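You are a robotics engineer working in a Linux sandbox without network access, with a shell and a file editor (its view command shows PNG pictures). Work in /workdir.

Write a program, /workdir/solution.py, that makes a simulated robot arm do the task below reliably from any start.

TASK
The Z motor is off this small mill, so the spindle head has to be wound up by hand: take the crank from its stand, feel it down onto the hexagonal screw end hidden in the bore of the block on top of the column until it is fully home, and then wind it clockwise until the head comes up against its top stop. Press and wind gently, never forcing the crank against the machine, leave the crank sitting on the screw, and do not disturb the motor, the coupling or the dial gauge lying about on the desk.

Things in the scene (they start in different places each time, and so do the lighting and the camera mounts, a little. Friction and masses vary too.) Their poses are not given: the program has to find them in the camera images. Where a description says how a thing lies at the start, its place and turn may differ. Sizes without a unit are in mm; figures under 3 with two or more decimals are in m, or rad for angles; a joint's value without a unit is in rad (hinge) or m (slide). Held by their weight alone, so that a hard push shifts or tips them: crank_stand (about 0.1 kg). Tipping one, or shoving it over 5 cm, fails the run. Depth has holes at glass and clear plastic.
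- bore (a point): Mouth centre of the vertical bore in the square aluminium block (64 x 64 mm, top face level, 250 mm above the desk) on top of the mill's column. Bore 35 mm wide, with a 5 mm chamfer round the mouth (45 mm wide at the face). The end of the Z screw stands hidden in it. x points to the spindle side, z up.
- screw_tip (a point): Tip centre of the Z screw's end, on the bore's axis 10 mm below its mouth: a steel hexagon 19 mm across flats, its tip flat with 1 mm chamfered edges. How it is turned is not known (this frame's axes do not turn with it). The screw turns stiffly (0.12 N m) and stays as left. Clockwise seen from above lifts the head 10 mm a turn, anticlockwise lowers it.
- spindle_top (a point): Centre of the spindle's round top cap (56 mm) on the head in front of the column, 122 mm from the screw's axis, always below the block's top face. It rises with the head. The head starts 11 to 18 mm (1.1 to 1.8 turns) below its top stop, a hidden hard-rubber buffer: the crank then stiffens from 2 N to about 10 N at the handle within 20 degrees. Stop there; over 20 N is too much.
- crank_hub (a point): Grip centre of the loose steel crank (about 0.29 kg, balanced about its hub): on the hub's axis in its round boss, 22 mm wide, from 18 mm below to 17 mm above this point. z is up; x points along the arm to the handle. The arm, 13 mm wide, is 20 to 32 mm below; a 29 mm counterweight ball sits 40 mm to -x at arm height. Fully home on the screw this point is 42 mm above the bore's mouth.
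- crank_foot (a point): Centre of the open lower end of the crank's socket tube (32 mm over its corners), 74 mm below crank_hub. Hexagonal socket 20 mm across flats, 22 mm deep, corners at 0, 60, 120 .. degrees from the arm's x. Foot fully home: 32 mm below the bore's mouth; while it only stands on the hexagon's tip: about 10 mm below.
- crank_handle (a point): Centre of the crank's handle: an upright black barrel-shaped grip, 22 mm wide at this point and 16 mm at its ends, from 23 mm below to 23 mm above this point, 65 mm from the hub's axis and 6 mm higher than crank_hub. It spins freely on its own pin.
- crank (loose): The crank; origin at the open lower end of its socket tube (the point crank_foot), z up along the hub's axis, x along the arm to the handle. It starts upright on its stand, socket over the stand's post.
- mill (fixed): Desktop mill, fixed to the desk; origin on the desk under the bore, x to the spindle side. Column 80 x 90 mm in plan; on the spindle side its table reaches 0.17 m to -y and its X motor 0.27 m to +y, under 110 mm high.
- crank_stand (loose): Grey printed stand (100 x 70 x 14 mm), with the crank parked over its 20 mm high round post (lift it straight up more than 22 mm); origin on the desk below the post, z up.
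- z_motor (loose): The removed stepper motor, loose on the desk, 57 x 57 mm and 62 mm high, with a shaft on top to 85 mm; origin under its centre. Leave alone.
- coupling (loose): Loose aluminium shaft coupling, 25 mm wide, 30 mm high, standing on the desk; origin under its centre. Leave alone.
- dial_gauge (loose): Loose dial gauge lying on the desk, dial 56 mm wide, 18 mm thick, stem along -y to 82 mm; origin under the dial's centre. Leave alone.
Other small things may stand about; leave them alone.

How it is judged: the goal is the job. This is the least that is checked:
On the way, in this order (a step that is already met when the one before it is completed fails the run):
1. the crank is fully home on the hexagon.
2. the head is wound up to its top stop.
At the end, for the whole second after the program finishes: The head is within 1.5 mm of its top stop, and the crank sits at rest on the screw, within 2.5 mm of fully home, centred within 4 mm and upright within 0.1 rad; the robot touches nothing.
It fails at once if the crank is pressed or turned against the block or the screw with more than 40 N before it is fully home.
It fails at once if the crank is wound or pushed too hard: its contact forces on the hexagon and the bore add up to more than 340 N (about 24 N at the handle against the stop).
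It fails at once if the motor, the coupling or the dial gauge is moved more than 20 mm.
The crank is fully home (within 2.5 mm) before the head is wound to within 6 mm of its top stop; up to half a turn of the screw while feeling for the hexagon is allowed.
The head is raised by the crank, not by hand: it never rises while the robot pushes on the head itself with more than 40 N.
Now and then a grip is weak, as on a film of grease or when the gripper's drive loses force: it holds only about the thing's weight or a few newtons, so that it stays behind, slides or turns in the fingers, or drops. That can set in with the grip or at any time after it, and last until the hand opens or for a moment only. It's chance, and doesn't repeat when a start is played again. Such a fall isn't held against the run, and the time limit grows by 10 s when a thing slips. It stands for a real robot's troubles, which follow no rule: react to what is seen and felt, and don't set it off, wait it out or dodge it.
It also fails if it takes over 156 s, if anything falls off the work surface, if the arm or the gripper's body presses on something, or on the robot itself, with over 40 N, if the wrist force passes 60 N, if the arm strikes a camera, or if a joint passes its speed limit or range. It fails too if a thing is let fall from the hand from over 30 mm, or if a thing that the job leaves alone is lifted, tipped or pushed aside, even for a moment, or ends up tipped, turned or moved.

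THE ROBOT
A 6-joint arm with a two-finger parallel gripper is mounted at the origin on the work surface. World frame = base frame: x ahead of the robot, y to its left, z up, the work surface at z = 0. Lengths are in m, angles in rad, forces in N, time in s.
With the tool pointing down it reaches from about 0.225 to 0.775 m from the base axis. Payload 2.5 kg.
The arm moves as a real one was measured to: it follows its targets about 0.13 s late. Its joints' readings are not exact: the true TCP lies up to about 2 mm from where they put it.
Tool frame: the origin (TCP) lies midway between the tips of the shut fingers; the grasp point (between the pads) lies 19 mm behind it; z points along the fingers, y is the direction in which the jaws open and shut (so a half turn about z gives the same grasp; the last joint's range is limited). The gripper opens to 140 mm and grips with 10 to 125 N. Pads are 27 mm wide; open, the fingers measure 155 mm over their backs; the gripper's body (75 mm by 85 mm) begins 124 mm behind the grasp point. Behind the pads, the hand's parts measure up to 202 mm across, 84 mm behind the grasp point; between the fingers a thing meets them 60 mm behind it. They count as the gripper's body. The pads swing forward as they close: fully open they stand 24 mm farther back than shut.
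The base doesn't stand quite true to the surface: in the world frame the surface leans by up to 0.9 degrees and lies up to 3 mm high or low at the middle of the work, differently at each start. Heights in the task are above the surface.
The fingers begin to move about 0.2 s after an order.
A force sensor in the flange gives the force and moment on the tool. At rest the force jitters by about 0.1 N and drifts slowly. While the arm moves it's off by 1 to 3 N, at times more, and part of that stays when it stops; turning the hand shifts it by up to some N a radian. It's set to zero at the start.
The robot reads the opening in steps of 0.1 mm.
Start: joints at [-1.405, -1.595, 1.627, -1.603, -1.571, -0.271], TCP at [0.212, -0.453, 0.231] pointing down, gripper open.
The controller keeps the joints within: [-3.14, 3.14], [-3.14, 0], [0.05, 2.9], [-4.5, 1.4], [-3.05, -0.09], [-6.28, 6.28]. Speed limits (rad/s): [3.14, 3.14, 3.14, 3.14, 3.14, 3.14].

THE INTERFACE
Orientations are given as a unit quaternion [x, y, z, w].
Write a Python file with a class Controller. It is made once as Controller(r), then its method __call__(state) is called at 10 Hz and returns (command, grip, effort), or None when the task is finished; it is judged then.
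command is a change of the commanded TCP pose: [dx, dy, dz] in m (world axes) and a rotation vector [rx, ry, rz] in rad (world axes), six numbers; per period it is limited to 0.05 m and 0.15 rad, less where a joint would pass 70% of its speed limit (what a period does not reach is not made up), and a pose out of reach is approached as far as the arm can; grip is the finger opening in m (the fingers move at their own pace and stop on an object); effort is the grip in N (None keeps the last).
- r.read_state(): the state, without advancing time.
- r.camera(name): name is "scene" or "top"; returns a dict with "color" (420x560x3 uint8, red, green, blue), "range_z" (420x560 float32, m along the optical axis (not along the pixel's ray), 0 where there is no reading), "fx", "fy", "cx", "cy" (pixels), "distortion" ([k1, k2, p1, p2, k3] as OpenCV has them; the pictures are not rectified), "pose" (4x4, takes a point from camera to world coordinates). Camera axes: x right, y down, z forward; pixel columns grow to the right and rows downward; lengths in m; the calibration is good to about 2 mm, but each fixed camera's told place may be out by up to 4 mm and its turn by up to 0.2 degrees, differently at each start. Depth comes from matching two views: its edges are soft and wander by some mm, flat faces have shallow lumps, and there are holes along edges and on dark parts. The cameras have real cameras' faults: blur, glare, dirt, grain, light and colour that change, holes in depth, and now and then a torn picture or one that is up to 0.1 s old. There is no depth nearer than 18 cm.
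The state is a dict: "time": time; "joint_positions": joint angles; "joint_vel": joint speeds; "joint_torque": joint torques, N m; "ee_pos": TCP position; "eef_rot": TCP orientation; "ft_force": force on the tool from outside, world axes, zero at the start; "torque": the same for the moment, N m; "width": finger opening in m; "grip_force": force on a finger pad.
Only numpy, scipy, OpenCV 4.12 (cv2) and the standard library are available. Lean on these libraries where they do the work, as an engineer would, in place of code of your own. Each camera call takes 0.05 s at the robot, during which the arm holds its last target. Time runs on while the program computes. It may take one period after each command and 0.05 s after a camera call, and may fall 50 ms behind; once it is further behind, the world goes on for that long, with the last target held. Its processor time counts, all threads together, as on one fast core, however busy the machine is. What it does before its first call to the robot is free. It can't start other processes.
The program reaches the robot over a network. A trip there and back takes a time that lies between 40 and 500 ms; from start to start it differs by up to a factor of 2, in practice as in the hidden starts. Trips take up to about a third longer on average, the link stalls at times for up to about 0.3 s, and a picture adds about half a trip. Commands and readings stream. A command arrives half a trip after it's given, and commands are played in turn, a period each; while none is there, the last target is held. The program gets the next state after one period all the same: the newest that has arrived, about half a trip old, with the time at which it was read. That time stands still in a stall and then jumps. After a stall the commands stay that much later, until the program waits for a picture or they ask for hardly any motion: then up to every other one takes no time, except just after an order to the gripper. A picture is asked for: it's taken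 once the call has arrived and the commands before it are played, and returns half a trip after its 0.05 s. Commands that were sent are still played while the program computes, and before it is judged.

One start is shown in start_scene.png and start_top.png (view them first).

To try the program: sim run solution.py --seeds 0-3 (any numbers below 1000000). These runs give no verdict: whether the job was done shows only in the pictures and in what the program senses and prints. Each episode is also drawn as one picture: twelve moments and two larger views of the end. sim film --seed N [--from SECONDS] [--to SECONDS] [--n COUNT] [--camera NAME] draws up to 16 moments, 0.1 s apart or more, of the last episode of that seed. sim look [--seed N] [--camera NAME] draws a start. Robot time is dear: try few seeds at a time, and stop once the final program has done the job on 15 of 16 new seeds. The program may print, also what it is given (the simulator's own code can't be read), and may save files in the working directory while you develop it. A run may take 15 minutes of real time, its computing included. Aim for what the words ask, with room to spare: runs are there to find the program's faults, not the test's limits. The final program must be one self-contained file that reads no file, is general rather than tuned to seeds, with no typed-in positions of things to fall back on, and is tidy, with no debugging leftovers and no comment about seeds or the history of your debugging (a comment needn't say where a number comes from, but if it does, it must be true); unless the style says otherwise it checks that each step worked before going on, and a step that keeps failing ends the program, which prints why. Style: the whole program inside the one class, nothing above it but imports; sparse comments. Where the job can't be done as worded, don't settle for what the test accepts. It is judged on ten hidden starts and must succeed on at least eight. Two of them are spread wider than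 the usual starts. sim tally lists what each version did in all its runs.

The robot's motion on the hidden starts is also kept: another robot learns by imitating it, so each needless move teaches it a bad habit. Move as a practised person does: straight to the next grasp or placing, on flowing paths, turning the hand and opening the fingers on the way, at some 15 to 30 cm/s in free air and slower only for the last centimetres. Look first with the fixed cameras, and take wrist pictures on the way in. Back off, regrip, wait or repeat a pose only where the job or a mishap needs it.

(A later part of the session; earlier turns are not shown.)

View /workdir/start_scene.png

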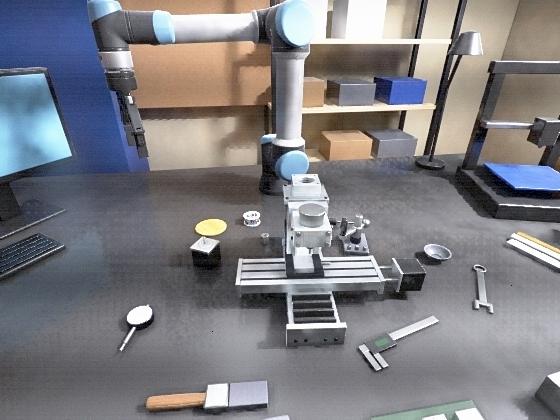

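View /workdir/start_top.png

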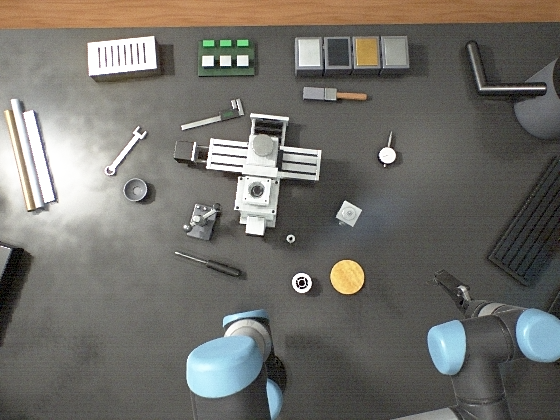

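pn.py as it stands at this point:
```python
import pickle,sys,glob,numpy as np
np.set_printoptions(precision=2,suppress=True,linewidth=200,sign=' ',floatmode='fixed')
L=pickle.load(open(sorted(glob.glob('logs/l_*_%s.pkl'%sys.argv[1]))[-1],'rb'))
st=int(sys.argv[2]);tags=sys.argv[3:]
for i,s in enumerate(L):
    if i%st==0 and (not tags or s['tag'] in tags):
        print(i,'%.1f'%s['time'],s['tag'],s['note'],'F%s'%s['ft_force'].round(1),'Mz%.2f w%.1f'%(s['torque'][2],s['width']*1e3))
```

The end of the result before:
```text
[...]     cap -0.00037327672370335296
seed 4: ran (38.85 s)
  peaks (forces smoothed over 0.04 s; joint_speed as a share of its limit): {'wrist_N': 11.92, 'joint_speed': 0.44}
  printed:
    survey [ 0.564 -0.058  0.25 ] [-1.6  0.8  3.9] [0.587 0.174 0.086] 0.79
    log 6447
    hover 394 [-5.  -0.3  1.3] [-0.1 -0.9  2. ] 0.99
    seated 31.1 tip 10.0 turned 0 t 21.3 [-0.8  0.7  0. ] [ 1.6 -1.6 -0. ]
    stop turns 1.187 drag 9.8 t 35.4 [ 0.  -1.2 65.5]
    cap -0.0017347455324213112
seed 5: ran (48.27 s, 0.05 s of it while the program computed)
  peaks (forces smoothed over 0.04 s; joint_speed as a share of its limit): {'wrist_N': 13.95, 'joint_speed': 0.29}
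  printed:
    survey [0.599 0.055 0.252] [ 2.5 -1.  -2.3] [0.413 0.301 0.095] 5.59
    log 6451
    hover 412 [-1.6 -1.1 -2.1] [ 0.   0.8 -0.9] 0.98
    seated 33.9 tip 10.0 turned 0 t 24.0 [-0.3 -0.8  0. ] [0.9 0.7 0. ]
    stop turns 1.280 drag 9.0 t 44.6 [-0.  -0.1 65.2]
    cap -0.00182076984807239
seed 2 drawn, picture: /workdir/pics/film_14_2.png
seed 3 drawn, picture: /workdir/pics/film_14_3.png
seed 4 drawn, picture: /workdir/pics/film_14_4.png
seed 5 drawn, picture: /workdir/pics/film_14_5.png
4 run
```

```bash
cd /workdir; python3 pn.py 6445 2 lower
```

```bash
cd /workdir; python3 pn.py 6448 3 lower | cut -c1-130; python3 pn.py 6448 5 wind | head -24;  python3 pn.py 6448 1 wind leave| tail -32 | head -24
```

```text
80 11.0 lower sunk -24.2 depth -22.5 turned 0 f [-0.   0.1 -0.5] tw 0.01 ax [0. 0.] D 8.0 F[-1.00 -1.10 -3.10] Mz0.02 w18.8
82 11.2 lower sunk -24.2 depth -13.6 turned 0 f [-0.   0.1 -0.5] tw 0.01 ax [0. 0.] D 8.0 F[-0.90 -0.90 -3.10] Mz0.02 w18.8
84 11.4 lower sunk -24.2 depth -7.7 turned 0 f [-0.   0.1 -0.3] tw 0.00 ax [0. 0.] D 8.0 F[-1.00 -0.90 -2.90] Mz0.02 w18.8
86 11.6 lower sunk -23.9 depth -4.8 turned 0 f [-0.   0.1 -0.3] tw 0.00 ax [0. 0.] D 8.0 F[-1.30 -0.30 -2.90] Mz0.02 w18.8
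88 11.8 lower sunk -21.3 depth -3.4 turned 0 f [-0.2  0.1  0.8] tw 0.00 ax [0. 0.] D 8.0 F[-1.10 -0.60 -1.80] Mz0.02 w18.8
90 12.0 lower sunk -10.9 depth -3.0 turned 0 f [-0.2  0.1 -0.1] tw 0.00 ax [0. 0.] D 8.0 F[-0.60 -1.30 -2.80] Mz0.02 w18.8
92 12.2 lower sunk -7.3 depth -3.0 turned 0 f [-0.2  0.1 -0. ] tw 0.01 ax [0. 0.] D 8.0 F[-1.10 -1.00 -2.70] Mz0.02 w18.8
94 12.4 lower sunk -4.3 depth -2.7 turned 0 f [-0.2  0.   0.2] tw 0.01 ax [0. 0.] D 8.0 F[-1.30 -1.30 -2.40] Mz0.03 w18.8
96 12.6 lower sunk -3.0 depth -2.2 turned 0 f [-0.2  0.1 -0.1] tw 0.01 ax [0. 0.] D 8.0 F[-1.10 -1.60 -2.80] Mz0.03 w18.8
98 12.8 lower sunk -2.7 depth -1.7 turned 0 f [-0.2  0.1  0.3] tw 0.01 ax [0. 0.] D 8.0 F[-1.30 -1.30 -2.30] Mz0.03 w18.8
100 12.9 lower sunk -2.7 depth -1.1 turned 0 f [-0.2  0.1  0.1] tw 0.01 ax [0. 0.] D 8.0 F[-1.10 -1.50 -2.50] Mz0.03 w18.8
102 13.2 lower sunk -2.3 depth -0.6 turned 0 f [-0.2  0.1  0.1] tw 0.02 ax [0. 0.] D 8.0 F[-1.40 -1.20 -2.50] Mz0.03 w18.8
104 13.4 lower sunk -1.8 depth -0.1 turned 0 f [-0.2  0.1  0.2] tw 0.00 ax [0. 0.] D 8.0 F[-1.40 -1.40 -2.40] Mz0.02 w18.8
106 13.6 lower sunk -1.4 depth 0.4 turned 0 f [-0.2  0.1 -0.1] tw 0.01 ax [0. 0.] D 8.0 F[-1.90 -1.60 -2.70] Mz0.03 w18.8
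108 13.8 lower sunk -0.8 depth 0.9 turned 0 f [-0.2  0.   0.2] tw -0.01 ax [0. 0.] D 8.0 F[-1.10 -1.10 -2.40] Mz0.01 w18.8
110 14.0 lower sunk -0.3 depth 1.5 turned 0 f [-0.2  0.1 -0.3] tw 0.02 ax [0. 0.] D 8.0 F[-1.20 -1.00 -2.90] Mz0.04 w18.8
112 14.2 lower sunk 0.2 depth 2.0 turned 0 f [-0.2  0.  -0.3] tw -0.00 ax [0. 0.] D 8.0 F[-1.10 -1.10 -2.90] Mz0.02 w18.8
114 14.4 lower sunk 0.7 depth 2.5 turned 0 f [-0.2  0.  -0.3] tw -0.00 ax [0. 0.] D 8.0 F[-0.60 -0.70 -2.90] Mz0.01 w18.8
116 14.6 lower sunk 1.2 depth 3.0 turned 0 f [-0.2  0.   0. ] tw -0.01 ax [0. 0.] D 8.0 F[-1.00 -0.80 -2.60] Mz0.01 w18.8
118 14.8 lower sunk 1.8 depth 3.5 turned 0 f [-0.3  0.   0.4] tw 0.01 ax [0. 0.] D 8.0 F[-1.20 -0.80 -2.20] Mz0.03 w18.8
120 15.0 lower sunk 2.1 depth 4.0 turned 0 f [-0.6  0.   2.3] tw 0.01 ax [-0.  0.] D 8.0 F[-1.40 -0.60 -0.30] Mz0.02 w18.8
122 15.2 lower sunk 2.4 depth 4.0 turned 0 f [-1.1  0.1  4.2] tw 0.02 ax [-0.2  0. ] D 8.0 F[-2.40 -0.90  1.60] Mz0.04 w18.8
124 15.4 lower sunk 2.8 depth 4.0 turned 0 f [-1.7  0.1  7.4] tw 0.02 ax [-0.4  0. ] D 8.0 F[-2.90 -1.00  4.70] Mz0.04 w18.8
126 15.6 lower sunk 3.1 depth 4.0 turned 0 f [-2.2  0.1  9.9] tw 0.02 ax [-0.8  0. ] D 8.0 F[-3.60 -0.90  7.30] Mz0.03 w18.8
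128 15.8 lower sunk 3.3 depth 4.0 turned 0 f [-2.2  0.1 10.8] tw 0.02 ax [-1.2  0.1] D 8.0 F[-3.50 -0.90  8.10] Mz0.04 w18.8
130 16.0 lower sunk 3.4 depth 4.0 turned 0 f [-1.7 -0.1 10.4] tw 0.01 ax [-1.5  0. ] D 8.0 F[-3.30 -1.20  7.80] Mz0.02 w18.8
132 16.2 lower sunk 3.4 depth 4.0 turned 0 f [-1.  -0.3  9.9] tw -0.00 ax [-1.7  0. ] D 8.0 F[-2.40 -1.30  7.30] Mz0.01 w18.8
134 16.4 lower sunk 3.4 depth 4.1 turned 0 f [ 0.  -0.5  8.8] tw -0.02 ax [-1.7 -0. ] D 8.0 F[-1.10 -1.60  6.10] Mz0.00 w18.8
136 16.6 lower sunk 4.3 depth 4.6 turned 0 f [-0.5 -0.7  0.7] tw -0.00 ax [-1.7 -0.1] D 8.0 F[-1.90 -1.00 -2.00] Mz0.02 w18.8
138 16.8 lower sunk 4.3 depth 5.2 turned 0 f [-0.2 -0.6 -0. ] tw -0.01 ax [-1.8 -0.1] D 8.0 F[-1.10 -1.50 -2.60] Mz0.01 w18.8
140 17.0 lower sunk 4.3 depth 5.7 turned 0 f [-0.1 -0.5  0.3] tw -0.00 ax [-1.8 -0.2] D 8.0 F[-1.10 -1.50 -2.30] Mz0.01 w18.8
142 17.2 lower sunk 4.5 depth 6.2 turned 0 f [-0.2 -0.4  0.1] tw 0.00 ax [-1.8 -0.2] D 8.0 F[-1.20 -1.10 -2.50] Mz0.02 w18.8
144 17.4 lower sunk 5.0 depth 6.7 turned 0 f [-0.2 -0.3  0.1] tw 0.01 ax [-1.8 -0.2] D 8.0 F[-1.40 -1.30 -2.50] Mz0.02 w18.8
146 17.6 lower sunk 5.3 depth 7.2 turned 0 f [-0.2 -0.2 -0.2] tw 0.00 ax [-1.8 -0.2] D 8.0 F[-1.10 -1.10 -2.80] Mz0.02 w18.8
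148 17.8 lower sunk 6.0 depth 7.8 turned 0 f [-0.2 -0.1 -0.1] tw 0.00 ax [-1.8 -0.2] D 8.0 F[-1.10 -0.90 -2.70] Mz0.02 w18.8
150 18.0 lower sunk 6.5 depth 8.3 turned 0 f [-0.2 -0.1  0.2] tw 0.00 ax [-1.8 -0.2] D 8.0 F[-1.30 -1.30 -2.40] Mz0.02 w18.8
152 18.2 lower sunk 7.0 depth 8.8 turned 0 f [-0.2 -0.1  0.2] tw 0.00 ax [-1.8 -0.2] D 8.0 F[-1.00 -1.10 -2.40] Mz0.02 w18.8
154 18.4 lower sunk 7.6 depth 9.3 turned 0 f [-0.2 -0.1  0.6] tw 0.01 ax [-1.8 -0.2] D 8.0 F[-1.10 -0.70 -2.00] Mz0.03 w18.8
156 18.6 lower sunk 8.0 depth 9.8 turned 0 f [-0.2 -0.1  0.1] tw -0.01 ax [-1.8 -0.2] D 8.0 F[-1.20 -0.50 -2.50] Mz0.01 w18.8
158 18.8 lower sunk 8.5 depth 10.4 turned 0 f [-0.2 -0.1  0.3] tw 0.00 ax [-1.8 -0.2] D 8.0 F[-1.00 -0.70 -2.30] Mz0.02 w18.8
160 19.0 lower sunk 9.0 depth 10.9 turned 0 f [-0.2 -0.1  0.1] tw 0.00 ax [-1.8 -0.2] D 8.0 F[-1.00 -0.20 -2.50] Mz0.02 w18.8
162 19.2 lower sunk 9.7 depth 11.4 turned 0 f [-0.2 -0.1  0. ] tw -0.00 ax [-1.8 -0.2] D 8.0 F[-1.10 -0.70 -2.60] Mz0.01 w18.8
164 19.4 lower sunk 10.0 depth 11.9 turned 0 f [-0.2 -0.1  0.1] tw -0.00 ax [-1.8 -0.2] D 8.0 F[-1.20 -0.80 -2.50] Mz0.02 w18.8
166 19.6 lower sunk 10.6 depth 12.4 turned 0 f [-0.2 -0.1 -0. ] tw 0.00 ax [-1.8 -0.2] D 8.0 F[-1.40 -0.40 -2.60] Mz0.02 w18.8
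168 19.8 lower sunk 11.2 depth 13.0 turned 0 f [-0.2 -0.   0.1] tw 0.01 ax [-1.8 -0.2] D 8.0 F[-1.20 -0.70 -2.60] Mz0.03 w18.8
170 20.0 lower sunk 11.6 depth 13.5 turned 0 f [-0.3  0.1  1.2] tw -0.00 ax [-1.8 -0.2] D 8.0 F[-1.40 -0.40 -1.40] Mz0.02 w18.8
172 20.2 lower sunk 11.9 depth 13.6 turned 0 f [-0.8  0.4  4.1] tw 0.01 ax [-1.9 -0.2] D 8.0 F[-1.70  0.10  1.50] Mz0.02 w18.8
174 20.4 lower sunk 12.1 depth 13.6 turned 0 f [-1.2  0.6  7.3] tw 0.01 ax [-1.9 -0.2] D 8.0 F[-2.50 -0.20  4.70] Mz0.02 w18.8
176 20.6 lower sunk 12.4 depth 13.6 turned 1 f [-1.7  0.9 11.2] tw 0.01 ax [-2.1 -0.1] D 8.0 F[-3.10  0.40  8.60] Mz0.02 w18.8
178 20.8 lower sunk 12.5 depth 13.1 turned 5 f [-2.1  1.1 13.2] tw 0.01 ax [-2.2 -0. ] D 8.0 F[-3.20  0.70 10.60] Mz0.03 w18.8
180 21.0 lower sunk 12.6 depth 13.1 turned 9 f [-2.   1.1 13.8] tw 0.01 ax [-2.4  0.1] D 8.0 F[-3.10  0.60 11.20] Mz0.03 w18.8
182 21.2 lower sunk 12.6 depth 13.1 turned 14 f [-1.8  0.9 13.6] tw 0.00 ax [-2.6  0.2] D 8.0 F[-2.90  0.30 11.00] Mz0.02 w18.8
184 21.4 lower sunk 12.6 depth 13.1 turned 19 f [-0.5  0.2 12.9] tw 0.03 ax [-2.6  0.2] D 8.0 F[-1.30 -0.70 10.30] Mz0.04 w18.8
186 21.6 lower sunk 13.3 depth 13.6 turned 19 f [ 0.9 -2.8 -0.3] tw 0.00 ax [-2.6 -0. ] D 8.0 F[-0.70 -3.90 -2.90] Mz0.02 w18.8
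188 21.8 lower sunk 13.3 depth 14.1 turned 19 f [ 1.4 -3.1 -0.5] tw 0.01 ax [-2.5 -0.3] D 8.0 F[ 0.70 -4.90 -3.10] Mz0.02 w18.8
190 22.0 lower sunk 13.3 depth 14.7 turned 19 f [ 1.6 -3.6  0.3] tw 0.03 ax [-2.3 -0.6] D 8.0 F[ 0.30 -5.50 -2.30] Mz0.04 w18.8
192 22.2 lower sunk 13.3 depth 15.2 turned 19 f [ 1.3 -3.6  1.2] tw 0.04 ax [-2.2 -1. ] D 8.0 F[ 0.20 -4.00 -1.40] Mz0.06 w18.8
194 22.4 lower sunk 13.5 depth 15.3 turned 19 f [ 0.8 -3.1  3.8] tw 0.02 ax [-2.1 -1.3] D 8.0 F[-0.00 -3.80  1.20] Mz0.04 w18.8
196 22.6 lower sunk 13.9 depth 15.3 turned 19 f [ 0.  -2.3  5.2] tw 0.03 ax [-2.1 -1.5] D 8.0 F[-1.70 -3.40  2.50] Mz0.04 w18.8
198 22.8 lower sunk 14.4 depth 15.3 turned 19 f [-0.7 -1.4  7.2] tw 0.03 ax [-2.1 -1.6] D 8.0 F[-2.20 -2.40  4.60] Mz0.05 w18.8
200 23.0 lower sunk 14.7 depth 15.5 turned 19 f [-1.3 -0.4  8.6] tw 0.04 ax [-2.2 -1.7] D 8.0 F[-2.70 -1.20  6.00] Mz0.06 w18.8
202 23.2 lower sunk 14.8 depth 15.6 turned 23 f [-1.6  0.4  8.8] tw 0.05 ax [-2.3 -1.7] D 8.0 F[-3.10 -0.60  6.10] Mz0.07 w18.8
204 23.4 lower sunk 14.8 depth 15.6 turned 28 f [-1.7  0.8  8.3] tw 0.05 ax [-2.5 -1.6] D 8.0 F[-3.30  0.10  5.70] Mz0.07 w18.8
206 23.6 lower sunk 14.9 depth 15.6 turned 33 f [-1.6  1.   8.1] tw 0.05 ax [-2.6 -1.5] D 8.0 F[-3.40 -0.20  5.40] Mz0.06 w18.8
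208 23.8 lower sunk 15.0 depth 16.5 turned 37 f [-1.5  1.1  9. ] tw 0.09 ax [-2.8 -1.4] D 8.0 F[-3.50  0.40  6.40] Mz0.11 w18.8
210 24.0 lower sunk 15.1 depth 17.1 turned 42 f [-1.1  1.2  7. ] tw 0.19 ax [-2.9 -1.3] D 8.0 F[-2.60  0.20  4.40] Mz0.21 w18.8
212 24.2 lower sunk 15.2 depth 17.1 turned 46 f [-0.8  1.3  8. ] tw 0.19 ax [-2.9 -1.2] D 8.0 F[-2.10  0.30  5.40] Mz0.21 w18.8
214 24.4 lower sunk 15.2 depth 17.1 turned 51 f [-0.7  1.4  8.4] tw 0.20 ax [-3.  -1.1] D 8.0 F[-2.50  0.10  5.80] Mz0.22 w18.8
216 24.6 lower sunk 15.5 depth 17.1 turned 56 f [-1.1  1.6 14.7] tw 0.20 ax [-3.1 -1. ] D 8.0 F[-2.50  0.50 12.10] Mz0.21 w18.8
218 24.8 lower sunk 15.8 depth 16.5 turned 60 f [-1.2  1.7 17.1] tw 0.21 ax [-3.2 -0.8] D 8.0 F[-3.60  1.10 14.50] Mz0.23 w18.8
220 25.0 lower sunk 15.8 depth 16.6 turned 65 f [-0.9  1.6 16.3] tw 0.20 ax [-3.3 -0.7] D 8.0 F[-3.00  1.40 13.70] Mz0.22 w18.8
222 25.2 lower sunk 15.8 depth 16.6 turned 69 f [-0.8  1.6 16.2] tw 0.21 ax [-3.3 -0.6] D 8.0 F[-2.60  1.10 13.60] Mz0.22 w18.8
224 25.4 lower sunk 15.8 depth 16.6 turned 74 f [-0.4  1.5 16.5] tw 0.19 ax [-3.4 -0.4] D 8.0 F[-3.20  1.40 13.90] Mz0.21 w18.8
226 25.6 lower sunk 15.7 depth 16.7 turned 78 f [ 0.4  1.4 12.1] tw 0.19 ax [-3.4 -0.3] D 8.0 F[-2.10  0.80  9.40] Mz0.21 w18.8
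228 25.8 lower sunk 15.6 depth 16.7 turned 83 f [ 0.9  1.3 12.1] tw 0.19 ax [-3.3 -0.2] D 8.0 F[-1.60  0.80  9.50] Mz0.21 w18.8
230 26.0 lower sunk 15.6 depth 16.7 turned 88 f [ 1.2  1.2 12.4] tw 0.20 ax [-3.2 -0.1] D 8.0 F[-0.80  0.80  9.80] Mz0.21 w18.8
232 26.2 lower sunk 15.6 depth 16.7 turned 92 f [ 1.5  1.2 11.6] tw 0.20 ax [-3.1 -0. ] D 8.0 F[-1.30  0.50  9.00] Mz0.22 w18.8
234 26.4 lower sunk 15.7 depth 16.7 turned 97 f [ 1.7  1.2 12.2] tw 0.20 ax [-2.9  0.1] D 8.0 F[-0.80  1.00  9.60] Mz0.22 w18.8
236 26.6 lower sunk 15.6 depth 16.7 turned 101 f [ 1.7  1.1 11.6] tw 0.19 ax [-2.8  0.2] D 8.0 F[-0.90  0.10  9.00] Mz0.21 w18.8
238 26.8 lower sunk 15.6 depth 16.7 turned 106 f [ 1.8  1.1 13.1] tw 0.20 ax [-2.6  0.3] D 8.0 F[-0.90  0.90 10.50] Mz0.21 w18.8
240 27.0 lower sunk 15.6 depth 16.7 turned 111 f [ 1.7  0.9 11.4] tw 0.19 ax [-2.5  0.4] D 8.0 F[-0.80  0.80  8.80] Mz0.20 w18.8
242 27.2 lower sunk 15.7 depth 16.7 turned 115 f [ 1.6  0.8 11.5] tw 0.19 ax [-2.4  0.4] D 8.0 F[ 0.10  0.70  8.90] Mz0.21 w18.8
244 27.4 lower sunk 15.7 depth 16.7 turned 120 f [ 1.3  0.6 12.7] tw 0.19 ax [-2.2  0.5] D 8.0 F[-1.50  0.90 10.10] Mz0.20 w18.8
246 27.6 lower sunk 15.7 depth 16.7 turned 124 f [ 1.2  0.5 12.3] tw 0.19 ax [-2.1  0.5] D 8.0 F[-1.20  0.50  9.60] Mz0.21 w18.8
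248 27.8 lower sunk 15.7 depth 16.7 turned 129 f [ 1.1  0.3 12.5] tw 0.19 ax [-2.1  0.5] D 8.0 F[-2.00  0.20  9.90] Mz0.21 w18.8
250 28.0 lower sunk 15.7 depth 16.7 turned 133 f [ 1.   0.2 12.4] tw 0.19 ax [-2.   0.6] D 8.0 F[-0.90  1.00  9.80] Mz0.21 w18.8
252 28.2 lower sunk 15.7 depth 16.7 turned 138 f [ 1.   0.2 13.1] tw 0.20 ax [-1.9  0.6] D 8.0 F[-1.50  0.60 10.40] Mz0.22 w18.8
254 28.4 lower sunk 15.7 depth 16.7 turned 143 f [ 1.1  0.1 13. ] tw 0.19 ax [-1.8  0.6] D 8.0 F[-1.30  0.70 10.40] Mz0.21 w18.8
```

```text
84 11.4 lower sunk -26.6 depth -15.3 turned 0 f [-0.1  0.1  0.2] tw 0.00 ax [0. 0.] D 8.0 F[-0.70  0.50 -3.10] Mz-0.00 w18.8
87 11.7 lower sunk -26.6 depth -6.5 turned 0 f [-0.1  0.1 -0. ] tw 0.00 ax [0. 0.] D 8.0 F[-0.60  0.00 -3.30] Mz-0.00 w18.8
90 12.0 lower sunk -22.6 depth -3.6 turned 0 f [-0.2  0.2 -0.5] tw 0.00 ax [-0.  0.] D 8.0 F[-0.30  0.30 -3.80] Mz-0.00 w18.8
93 12.3 lower sunk -10.2 depth -2.8 turned 0 f [-0.2  0.2  0.2] tw 0.00 ax [-0.  0.] D 8.0 F[-0.50  0.10 -3.10] Mz-0.00 w18.8
96 12.6 lower sunk -5.1 depth -2.8 turned 0 f [-0.2  0.2  0.2] tw 0.00 ax [-0.  0.] D 8.0 F[-0.40  0.20 -3.10] Mz-0.00 w18.8
99 12.9 lower sunk -2.8 depth -2.0 turned 0 f [-0.2  0.2 -0.2] tw -0.00 ax [-0.  0.] D 8.0 F[-0.60  0.20 -3.50] Mz-0.01 w18.8
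102 13.2 lower sunk -2.5 depth -1.2 turned 0 f [-0.1  0.2  0.2] tw -0.00 ax [-0.  0.] D 8.0 F[-0.80  0.20 -3.10] Mz-0.01 w18.8
105 13.5 lower sunk -2.2 depth -0.4 turned 0 f [-0.2  0.2  0.1] tw 0.00 ax [-0.  0.] D 8.0 F[-0.40  0.40 -3.20] Mz-0.00 w18.8
108 13.8 lower sunk -1.5 depth 0.3 turned 0 f [-0.1  0.2  0.3] tw 0.01 ax [-0.  0.] D 8.0 F[-0.70  0.00 -3.00] Mz0.00 w18.8
111 14.1 lower sunk -0.6 depth 1.1 turned 0 f [-0.2  0.1 -0.1] tw 0.00 ax [-0.  0.] D 8.0 F[-0.60  0.60 -3.40] Mz-0.00 w18.8
114 14.4 lower sunk 0.2 depth 1.9 turned 0 f [-0.2  0.2 -0. ] tw 0.00 ax [-0.  0.] D 8.0 F[-0.30  0.20 -3.40] Mz-0.00 w18.8
117 14.7 lower sunk 0.9 depth 2.7 turned 0 f [-0.2  0.2 -0.1] tw -0.00 ax [-0.  0.] D 8.0 F[-1.00  0.50 -3.50] Mz-0.01 w18.8
120 15.0 lower sunk 1.6 depth 3.5 turned 0 f [-0.2  0.1  0.1] tw 0.00 ax [-0.  0.] D 8.0 F[-0.90  0.20 -3.20] Mz-0.00 w18.8
123 15.3 lower sunk 2.4 depth 4.2 turned 0 f [-0.2  0.1  0.2] tw 0.00 ax [-0.  0.] D 8.0 F[-1.00  0.10 -3.20] Mz0.00 w18.8
126 15.6 lower sunk 3.1 depth 5.0 turned 0 f [-0.2  0.2  0.2] tw 0.00 ax [-0.  0.] D 8.0 F[-0.60 -0.20 -3.10] Mz-0.00 w18.8
129 15.9 lower sunk 3.9 depth 5.8 turned 0 f [-0.1  0.2  0.1] tw 0.01 ax [-0.  0.] D 8.0 F[-0.20  0.00 -3.20] Mz0.00 w18.8
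132 16.2 lower sunk 4.7 depth 6.6 turned 0 f [-0.2  0.2  0. ] tw -0.00 ax [-0.  0.] D 8.0 F[-0.30  0.00 -3.30] Mz-0.01 w18.8
135 16.5 lower sunk 5.5 depth 7.3 turned 0 f [-0.2  0.1  0.5] tw 0.01 ax [-0.  0.] D 8.0 F[-0.20 -0.10 -2.80] Mz0.00 w18.8
138 16.8 lower sunk 6.2 depth 8.1 turned 0 f [-0.2  0.2  0.3] tw -0.00 ax [-0.  0.] D 8.0 F[-0.80 -0.10 -3.00] Mz-0.01 w18.8
141 17.1 lower sunk 7.1 depth 8.9 turned 0 f [-0.2  0.2  0.4] tw -0.00 ax [-0.  0.] D 8.0 F[-0.50  0.40 -2.90] Mz-0.01 w18.8
144 17.4 lower sunk 7.8 depth 9.7 turned 0 f [-0.2  0.2  0.5] tw 0.00 ax [-0.  0.] D 8.0 F[-0.30  0.20 -2.90] Mz-0.00 w18.8
147 17.7 lower sunk 8.6 depth 10.4 turned 0 f [-0.2  0.2  0.8] tw 0.01 ax [-0.  0.] D 8.0 F[-0.40  0.30 -2.50] Mz0.01 w18.8
150 18.0 lower sunk 9.4 depth 11.2 turned 0 f [-0.3  0.1  1.4] tw 0.00 ax [-0.  0.] D 8.0 F[-0.20  0.40 -1.90] Mz-0.00 w18.8
153 18.3 lower sunk 9.8 depth 11.4 turned 0 f [-0.8  0.1  5.7] tw -0.01 ax [-0.1  0. ] D 8.0 F[-0.70  0.10  2.40] Mz-0.01 w18.8
156 18.6 lower sunk 10.2 depth 11.4 turned 0 f [-1.4  0.2  9.5] tw -0.01 ax [-0.2  0. ] D 8.0 F[-1.30 -0.20  6.20] Mz-0.02 w18.8
159 18.9 lower sunk 10.4 depth 10.9 turned 5 f [-1.9  0.2 13.2] tw -0.02 ax [-0.4  0.1] D 8.0 F[-1.90  0.40  9.90] Mz-0.02 w18.8
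162 19.2 lower sunk 10.4 depth 11.0 turned 12 f [-1.8  0.2 12.9] tw -0.01 ax [-0.6  0.1] D 8.0 F[-1.60  0.40  9.60] Mz-0.02 w18.8
165 19.5 lower sunk 10.4 depth 11.0 turned 19 f [-0.8  0.3 12.1] tw 0.02 ax [-0.8  0.1] D 8.0 F[-0.70 -0.20  8.80] Mz0.01 w18.8
168 19.8 lower sunk 10.7 depth 11.4 turned 23 f [-0.1 -1.3  2.4] tw -0.00 ax [-0.8  0. ] D 8.0 F[ 0.80 -2.00 -0.90] Mz-0.01 w18.8
171 20.1 lower sunk 11.2 depth 12.1 turned 23 f [ 0.5 -0.6  0. ] tw -0.00 ax [-0.7 -0.1] D 8.0 F[ 0.20 -0.50 -3.30] Mz-0.01 w18.8
174 20.4 lower sunk 11.3 depth 12.9 turned 23 f [ 1.  -0.6 -0.4] tw 0.01 ax [-0.6 -0.1] D 8.0 F[ 0.80 -1.20 -3.80] Mz0.01 w18.8
177 20.7 lower sunk 11.7 depth 13.7 turned 23 f [ 0.8 -0.6  1.3] tw 0.01 ax [-0.5 -0.2] D 8.0 F[ 0.80 -1.20 -2.00] Mz0.01 w18.8
180 21.0 lower sunk 12.4 depth 14.4 turned 23 f [ 0.7 -0.7  1.9] tw 0.02 ax [-0.5 -0.3] D 8.0 F[ 0.60 -0.90 -1.40] Mz0.01 w18.8
183 21.3 lower sunk 13.2 depth 15.6 turned 23 f [ 0.3 -0.7  2.8] tw 0.01 ax [-0.4 -0.3] D 8.0 F[ 0.40 -1.00 -0.50] Mz0.01 w18.8
186 21.6 lower sunk 13.9 depth 16.8 turned 23 f [ 0.1 -0.6  3.3] tw 0.01 ax [-0.4 -0.4] D 8.0 F[-0.10 -0.80 -0.10] Mz0.01 w18.8
189 21.9 lower sunk 14.7 depth 17.5 turned 23 f [-0.2 -0.5  3.8] tw 0.02 ax [-0.4 -0.4] D 8.0 F[ 0.20 -0.70  0.40] Mz0.01 w18.8
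192 22.2 lower sunk 15.9 depth 18.5 turned 23 f [-0.3 -0.5  4.6] tw 0.02 ax [-0.4 -0.4] D 8.0 F[-0.50 -0.50  1.30] Mz0.02 w18.8
195 22.5 lower sunk 16.8 depth 19.2 turned 23 f [-0.4 -0.4  5.3] tw 0.02 ax [-0.5 -0.5] D 8.0 F[-0.30 -0.60  2.00] Mz0.02 w18.8
198 22.8 lower sunk 17.6 depth 19.9 turned 23 f [-0.4 -0.3  5.7] tw 0.02 ax [-0.5 -0.5] D 8.0 F[-0.30 -0.20  2.40] Mz0.02 w18.8
201 23.1 lower sunk 18.5 depth 20.9 turned 23 f [-0.2 -0.2  5.1] tw 0.04 ax [-0.5 -0.5] D 8.0 F[ 0.10  0.00  1.80] Mz0.03 w18.8
204 23.4 lower sunk 19.2 depth 21.8 turned 23 f [ 0.  -0.1  4.7] tw 0.03 ax [-0.5 -0.5] D 8.0 F[ 0.30 -0.30  1.30] Mz0.03 w18.8
207 23.7 lower sunk 20.0 depth 22.6 turned 23 f [ 0.2 -0.   4.4] tw 0.04 ax [-0.5 -0.5] D 8.0 F[ 0.70 -0.20  1.10] Mz0.03 w18.8
210 24.0 lower sunk 21.2 depth 23.9 turned 23 f [ 0.4 -0.   3.5] tw 0.03 ax [-0.5 -0.5] D 8.0 F[ 0.20 -0.20  0.10] Mz0.02 w18.8
213 24.3 lower sunk 22.3 depth 25.1 turned 23 f [ 0.6 -0.1  1.6] tw 0.01 ax [-0.5 -0.5] D 8.0 F[ 0.30 -0.20 -1.70] Mz0.01 w18.8
216 24.6 lower sunk 23.1 depth 26.3 turned 23 f [ 0.6 -0.1  1.5] tw 0.01 ax [-0.4 -0.5] D 8.0 F[ 0.20 -0.10 -1.80] Mz0.00 w18.8
219 24.9 lower sunk 24.4 depth 27.6 turned 23 f [ 0.6 -0.1  0.7] tw 0.00 ax [-0.4 -0.5] D 8.0 F[ 0.30 -0.30 -2.60] Mz-0.00 w18.8
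222 25.2 lower sunk 25.7 depth 28.8 turned 23 f [ 0.5 -0.1  1.5] tw 0.01 ax [-0.3 -0.5] D 8.0 F[ 0.30 -0.30 -1.90] Mz0.01 w18.8
225 25.5 lower sunk 26.9 depth 30.0 turned 23 f [ 0.4 -0.1  1.7] tw 0.01 ax [-0.3 -0.5] D 8.0 F[ 0.30 -0.40 -1.60] Mz0.01 w18.8
228 25.8 lower sunk 28.2 depth 30.9 turned 23 f [ 0.2 -0.2  1.7] tw 0.02 ax [-0.3 -0.5] D 8.0 F[ 0.40 -0.10 -1.60] Mz0.01 w18.8
231 26.1 lower sunk 29.4 depth 31.4 turned 23 f [ 0.1 -0.2  1.6] tw 0.01 ax [-0.3 -0.5] D 8.0 F[ 0.00 -0.20 -1.70] Mz0.00 w18.8
234 26.3 lower sunk 30.3 depth 32.2 turned 23 f [ 0.1 -0.2  1.8] tw 0.01 ax [-0.3 -0.5] D 8.0 F[ 0.20 -0.50 -1.50] Mz0.01 w18.8
237 26.7 lower sunk 31.0 depth 32.9 turned 23 f [ 0.  -0.2  2.1] tw 0.01 ax [-0.3 -0.5] D 8.0 F[ 0.50 -0.20 -1.20] Mz0.01 w18.8
240 27.0 lower sunk 31.4 depth 33.0 turned 23 f [-0.9 -0.4  7.1] tw 0.01 ax [-0.4 -0.6] D 8.0 F[-1.00 -0.30  3.80] Mz0.00 w18.8
265 29.5 wind wound 17.1 lag 1.5 rate 0.050 drag 0.4 rad 0.5 c [ 0.1 -0.1 65. ] D 8.0 F[ 0.50 -0.20  0.70] Mz0.01 w18.8
270 30.0 wind wound 17.2 lag 30.1 rate 0.160 drag 0.4 rad 0.5 c [ 0.1 -0.1 65. ] D 8.0 F[ 0.50 -0.50  0.50] Mz0.01 w18.8
275 30.4 wind wound 28.7 lag 64.4 rate 0.160 drag 3.3 rad -1.2 c [ 0.2 -0.  65. ] D 8.0 F[ 3.40  0.90 -0.90] Mz0.02 w18.8
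280 31.0 wind wound 75.7 lag 63.3 rate 0.160 drag 2.9 rad -4.1 c [ 0.5  0.1 65. ] D 8.0 F[ 4.30  2.10 -3.40] Mz0.03 w18.8
285 31.5 wind wound 121.1 lag 63.7 rate 0.160 drag 3.0 rad -0.4 c [ 0.3  0.1 65. ] D 8.1 F[ 1.40 -1.80 -2.00] Mz-0.02 w18.8
290 31.9 wind wound 160.8 lag 69.8 rate 0.160 drag 3.3 rad 2.3 c [ 0.1  0.3 65.2] D 8.2 F[-3.10 -2.50 -0.10] Mz-0.03 w18.8
295 32.5 wind wound 208.3 lag 68.2 rate 0.160 drag 3.5 rad 1.0 c [ 0.2  0.5 65.3] D 8.2 F[-3.80 -0.10  2.10] Mz-0.02 w18.8
300 33.0 wind wound 258.0 lag 63.4 rate 0.136 drag 3.3 rad -2.6 c [ 0.2  0.5 65.3] D 8.2 F[-3.90 -0.60  2.30] Mz-0.01 w18.8
305 33.5 wind wound 302.1 lag 52.4 rate 0.084 drag 2.8 rad -2.5 c [ 0.2  0.5 65.3] D 8.1 F[-3.50  1.60  2.40] Mz0.00 w18.8
310 34.0 wind wound 341.0 lag 31.4 rate 0.029 drag 2.9 rad -0.2 c [ 0.2  0.5 65.3] D 8.0 F[ 1.10  2.70  0.60] Mz0.03 w18.8
315 34.5 wind wound 366.9 lag 10.0 rate 0.011 drag 3.1 rad 0.2 c [ 0.3  0.5 65.3] D 8.0 F[ 2.40  2.00 -0.10] Mz0.03 w18.8
320 35.0 wind wound 375.3 lag 4.8 rate 0.011 drag 3.1 rad 0.4 c [ 0.3  0.4 65.3] D 8.0 F[ 3.00  1.00  0.10] Mz0.02 w18.8
325 35.5 wind wound 378.5 lag 4.8 rate 0.011 drag 3.1 rad 0.4 c [ 0.3  0.4 65.3] D 8.0 F[ 2.20  0.60  0.30] Mz0.02 w18.8
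330 36.0 wind wound 381.8 lag 4.5 rate 0.011 drag 3.1 rad 0.2 c [ 0.3  0.4 65.3] D 8.0 F[ 3.00  0.90  0.20] Mz0.02 w18.8
335 36.5 wind wound 384.9 lag 4.5 rate 0.011 drag 3.1 rad 0.1 c [ 0.3  0.4 65.3] D 8.0 F[ 2.30  0.80  0.40] Mz0.01 w18.8
340 37.0 wind wound 387.8 lag 4.8 rate 0.011 drag 3.2 rad 0.0 c [ 0.3  0.4 65.3] D 8.0 F[ 2.80  0.80 -0.20] Mz0.02 w18.8
345 37.5 wind wound 391.1 lag 4.5 rate 0.011 drag 3.1 rad -0.0 c [ 0.3  0.4 65.3] D 8.0 F[ 3.30  0.70  0.30] Mz0.02 w18.8
350 38.0 wind wound 394.0 lag 4.6 rate 0.011 drag 3.1 rad -0.1 c [ 0.3  0.4 65.3] D 8.0 F[ 2.60  0.90 -0.70] Mz0.01 w18.8
355 38.5 wind wound 397.2 lag 4.6 rate 0.011 drag 3.1 rad -0.1 c [ 0.3  0.4 65.3] D 8.0 F[ 3.00 -0.50 -0.00] Mz0.01 w18.8
360 39.0 wind wound 400.1 lag 4.8 rate 0.011 drag 3.1 rad -0.1 c [ 0.3  0.4 65.3] D 8.0 F[ 2.50  0.20  0.20] Mz0.01 w18.8
365 39.5 wind wound 403.2 lag 4.9 rate 0.010 drag 3.1 rad -0.2 c [ 0.3  0.4 65.3] D 8.0 F[ 2.90  0.40 -0.40] Mz0.01 w18.8
370 39.9 wind wound 406.2 lag 4.8 rate 0.011 drag 3.1 rad -0.2 c [ 0.3  0.5 65.3] D 8.0 F[ 2.30 -0.20  0.30] Mz0.01 w18.8
375 40.5 wind wound 409.5 lag 4.7 rate 0.011 drag 3.0 rad -0.2 c [ 0.3  0.5 65.3] D 8.0 F[ 2.80 -0.80  0.00] Mz0.01 w18.8
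380 41.0 wind wound 412.6 lag 4.7 rate 0.011 drag 3.0 rad -0.2 c [ 0.3  0.5 65.3] D 8.0 F[ 2.90 -0.40  0.10] Mz0.01 w18.8
513 54.3 wind wound 495.3 lag 4.7 rate 0.011 drag 3.2 rad 0.2 c [ 0.2  0.6 65.3] D 8.0 F[ 0.40 -3.50 -0.00] Mz-0.02 w18.8
514 54.4 wind wound 496.0 lag 4.7 rate 0.011 drag 3.1 rad 0.2 c [ 0.2  0.6 65.3] D 8.0 F[ 0.40 -3.20 -0.40] Mz-0.02 w18.8
515 54.5 wind wound 496.5 lag 4.9 rate 0.011 drag 3.1 rad 0.2 c [ 0.2  0.6 65.3] D 8.0 F[-0.30 -2.80 -0.10] Mz-0.03 w18.8
516 54.6 wind wound 497.2 lag 4.8 rate 0.011 drag 3.1 rad 0.1 c [ 0.2  0.6 65.3] D 8.0 F[-0.10 -3.10 -0.20] Mz-0.03 w18.8
517 54.7 wind wound 497.6 lag 5.0 rate 0.008 drag 3.2 rad 0.2 c [ 0.2  0.6 65.3] D 8.0 F[ 0.20 -3.00 -0.20] Mz-0.02 w18.8
518 54.7 wind wound 497.9 lag 5.2 rate 0.006 drag 3.2 rad 0.2 c [ 0.2  0.6 65.3] D 8.0 F[ 0.30 -3.00 -0.00] Mz-0.03 w18.8
519 54.9 wind wound 499.0 lag 4.4 rate 0.011 drag 3.2 rad 0.2 c [ 0.2  0.6 65.3] D 8.0 F[-0.20 -3.00 -0.90] Mz-0.02 w18.8
520 55.0 wind wound 499.7 lag 4.4 rate 0.011 drag 3.1 rad 0.2 c [ 0.1  0.6 65.3] D 8.0 F[-0.50 -3.50 -0.60] Mz-0.03 w18.8
521 55.0 wind wound 500.0 lag 4.7 rate 0.011 drag 3.2 rad 0.2 c [ 0.1  0.6 65.3] D 8.0 F[-0.40 -3.20 -0.50] Mz-0.02 w18.8
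522 55.2 wind wound 501.0 lag 4.3 rate 0.011 drag 3.1 rad 0.3 c [ 0.1  0.6 65.3] D 8.0 F[-0.00 -3.10 -0.50] Mz-0.03 w18.8
523 55.3 wind wound 501.5 lag 4.6 rate 0.011 drag 3.2 rad 0.3 c [ 0.1  0.6 65.3] D 8.0 F[-0.10 -3.10 -0.70] Mz-0.02 w18.8
524 55.4 wind wound 502.1 lag 4.5 rate 0.011 drag 3.2 rad 0.3 c [ 0.1  0.6 65.3] D 8.0 F[-0.70 -3.10 -0.40] Mz-0.03 w18.8
525 55.5 wind wound 502.5 lag 4.8 rate 0.010 drag 4.1 rad 0.4 c [ 0.1  0.6 65.3] D 8.0 F[-0.80 -4.00 -0.90] Mz-0.04 w18.8
526 55.6 wind wound 502.8 lag 5.1 rate 0.000 drag 4.8 rad 0.7 c [ 0.1  0.6 65.3] D 8.0 F[-1.10 -4.60 -0.60] Mz-0.05 w18.8
527 55.7 wind wound 503.4 lag 4.4 rate 0.000 drag 6.1 rad 0.9 c [ 0.1  0.6 65.3] D 8.0 F[-1.80 -5.70 -0.20] Mz-0.06 w18.8
528 55.8 wind wound 503.9 lag 4.0 rate 0.000 drag 7.1 rad 1.2 c [ 0.1  0.6 65.3] D 8.0 F[-2.20 -6.80 -0.50] Mz-0.08 w18.8
529 55.9 wind wound 504.4 lag 3.5 rate 0.000 drag 8.1 rad 1.4 c [ 0.1  0.6 65.3] D 8.0 F[-2.30 -7.00 -0.30] Mz-0.08 w18.8
530 56.0 leave  F[-2.30 -8.00 -0.10] Mz-0.08 w18.8
531 56.1 leave  F[-3.10 -8.70 -0.20] Mz-0.10 w18.8
532 56.2 leave  F[ -3.60 -10.20   0.10] Mz-0.11 w18.8
533 56.3 leave  F[ -3.70 -10.30  -0.20] Mz-0.11 w18.8
534 56.4 leave  F[ -3.60 -11.00  -0.20] Mz-0.12 w18.8
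535 56.4 leave  F[ -3.60 -10.90  -0.20] Mz-0.12 w18.8
536 56.6 leave  F[ -4.00 -11.00  -0.30] Mz-0.12 w18.8
```

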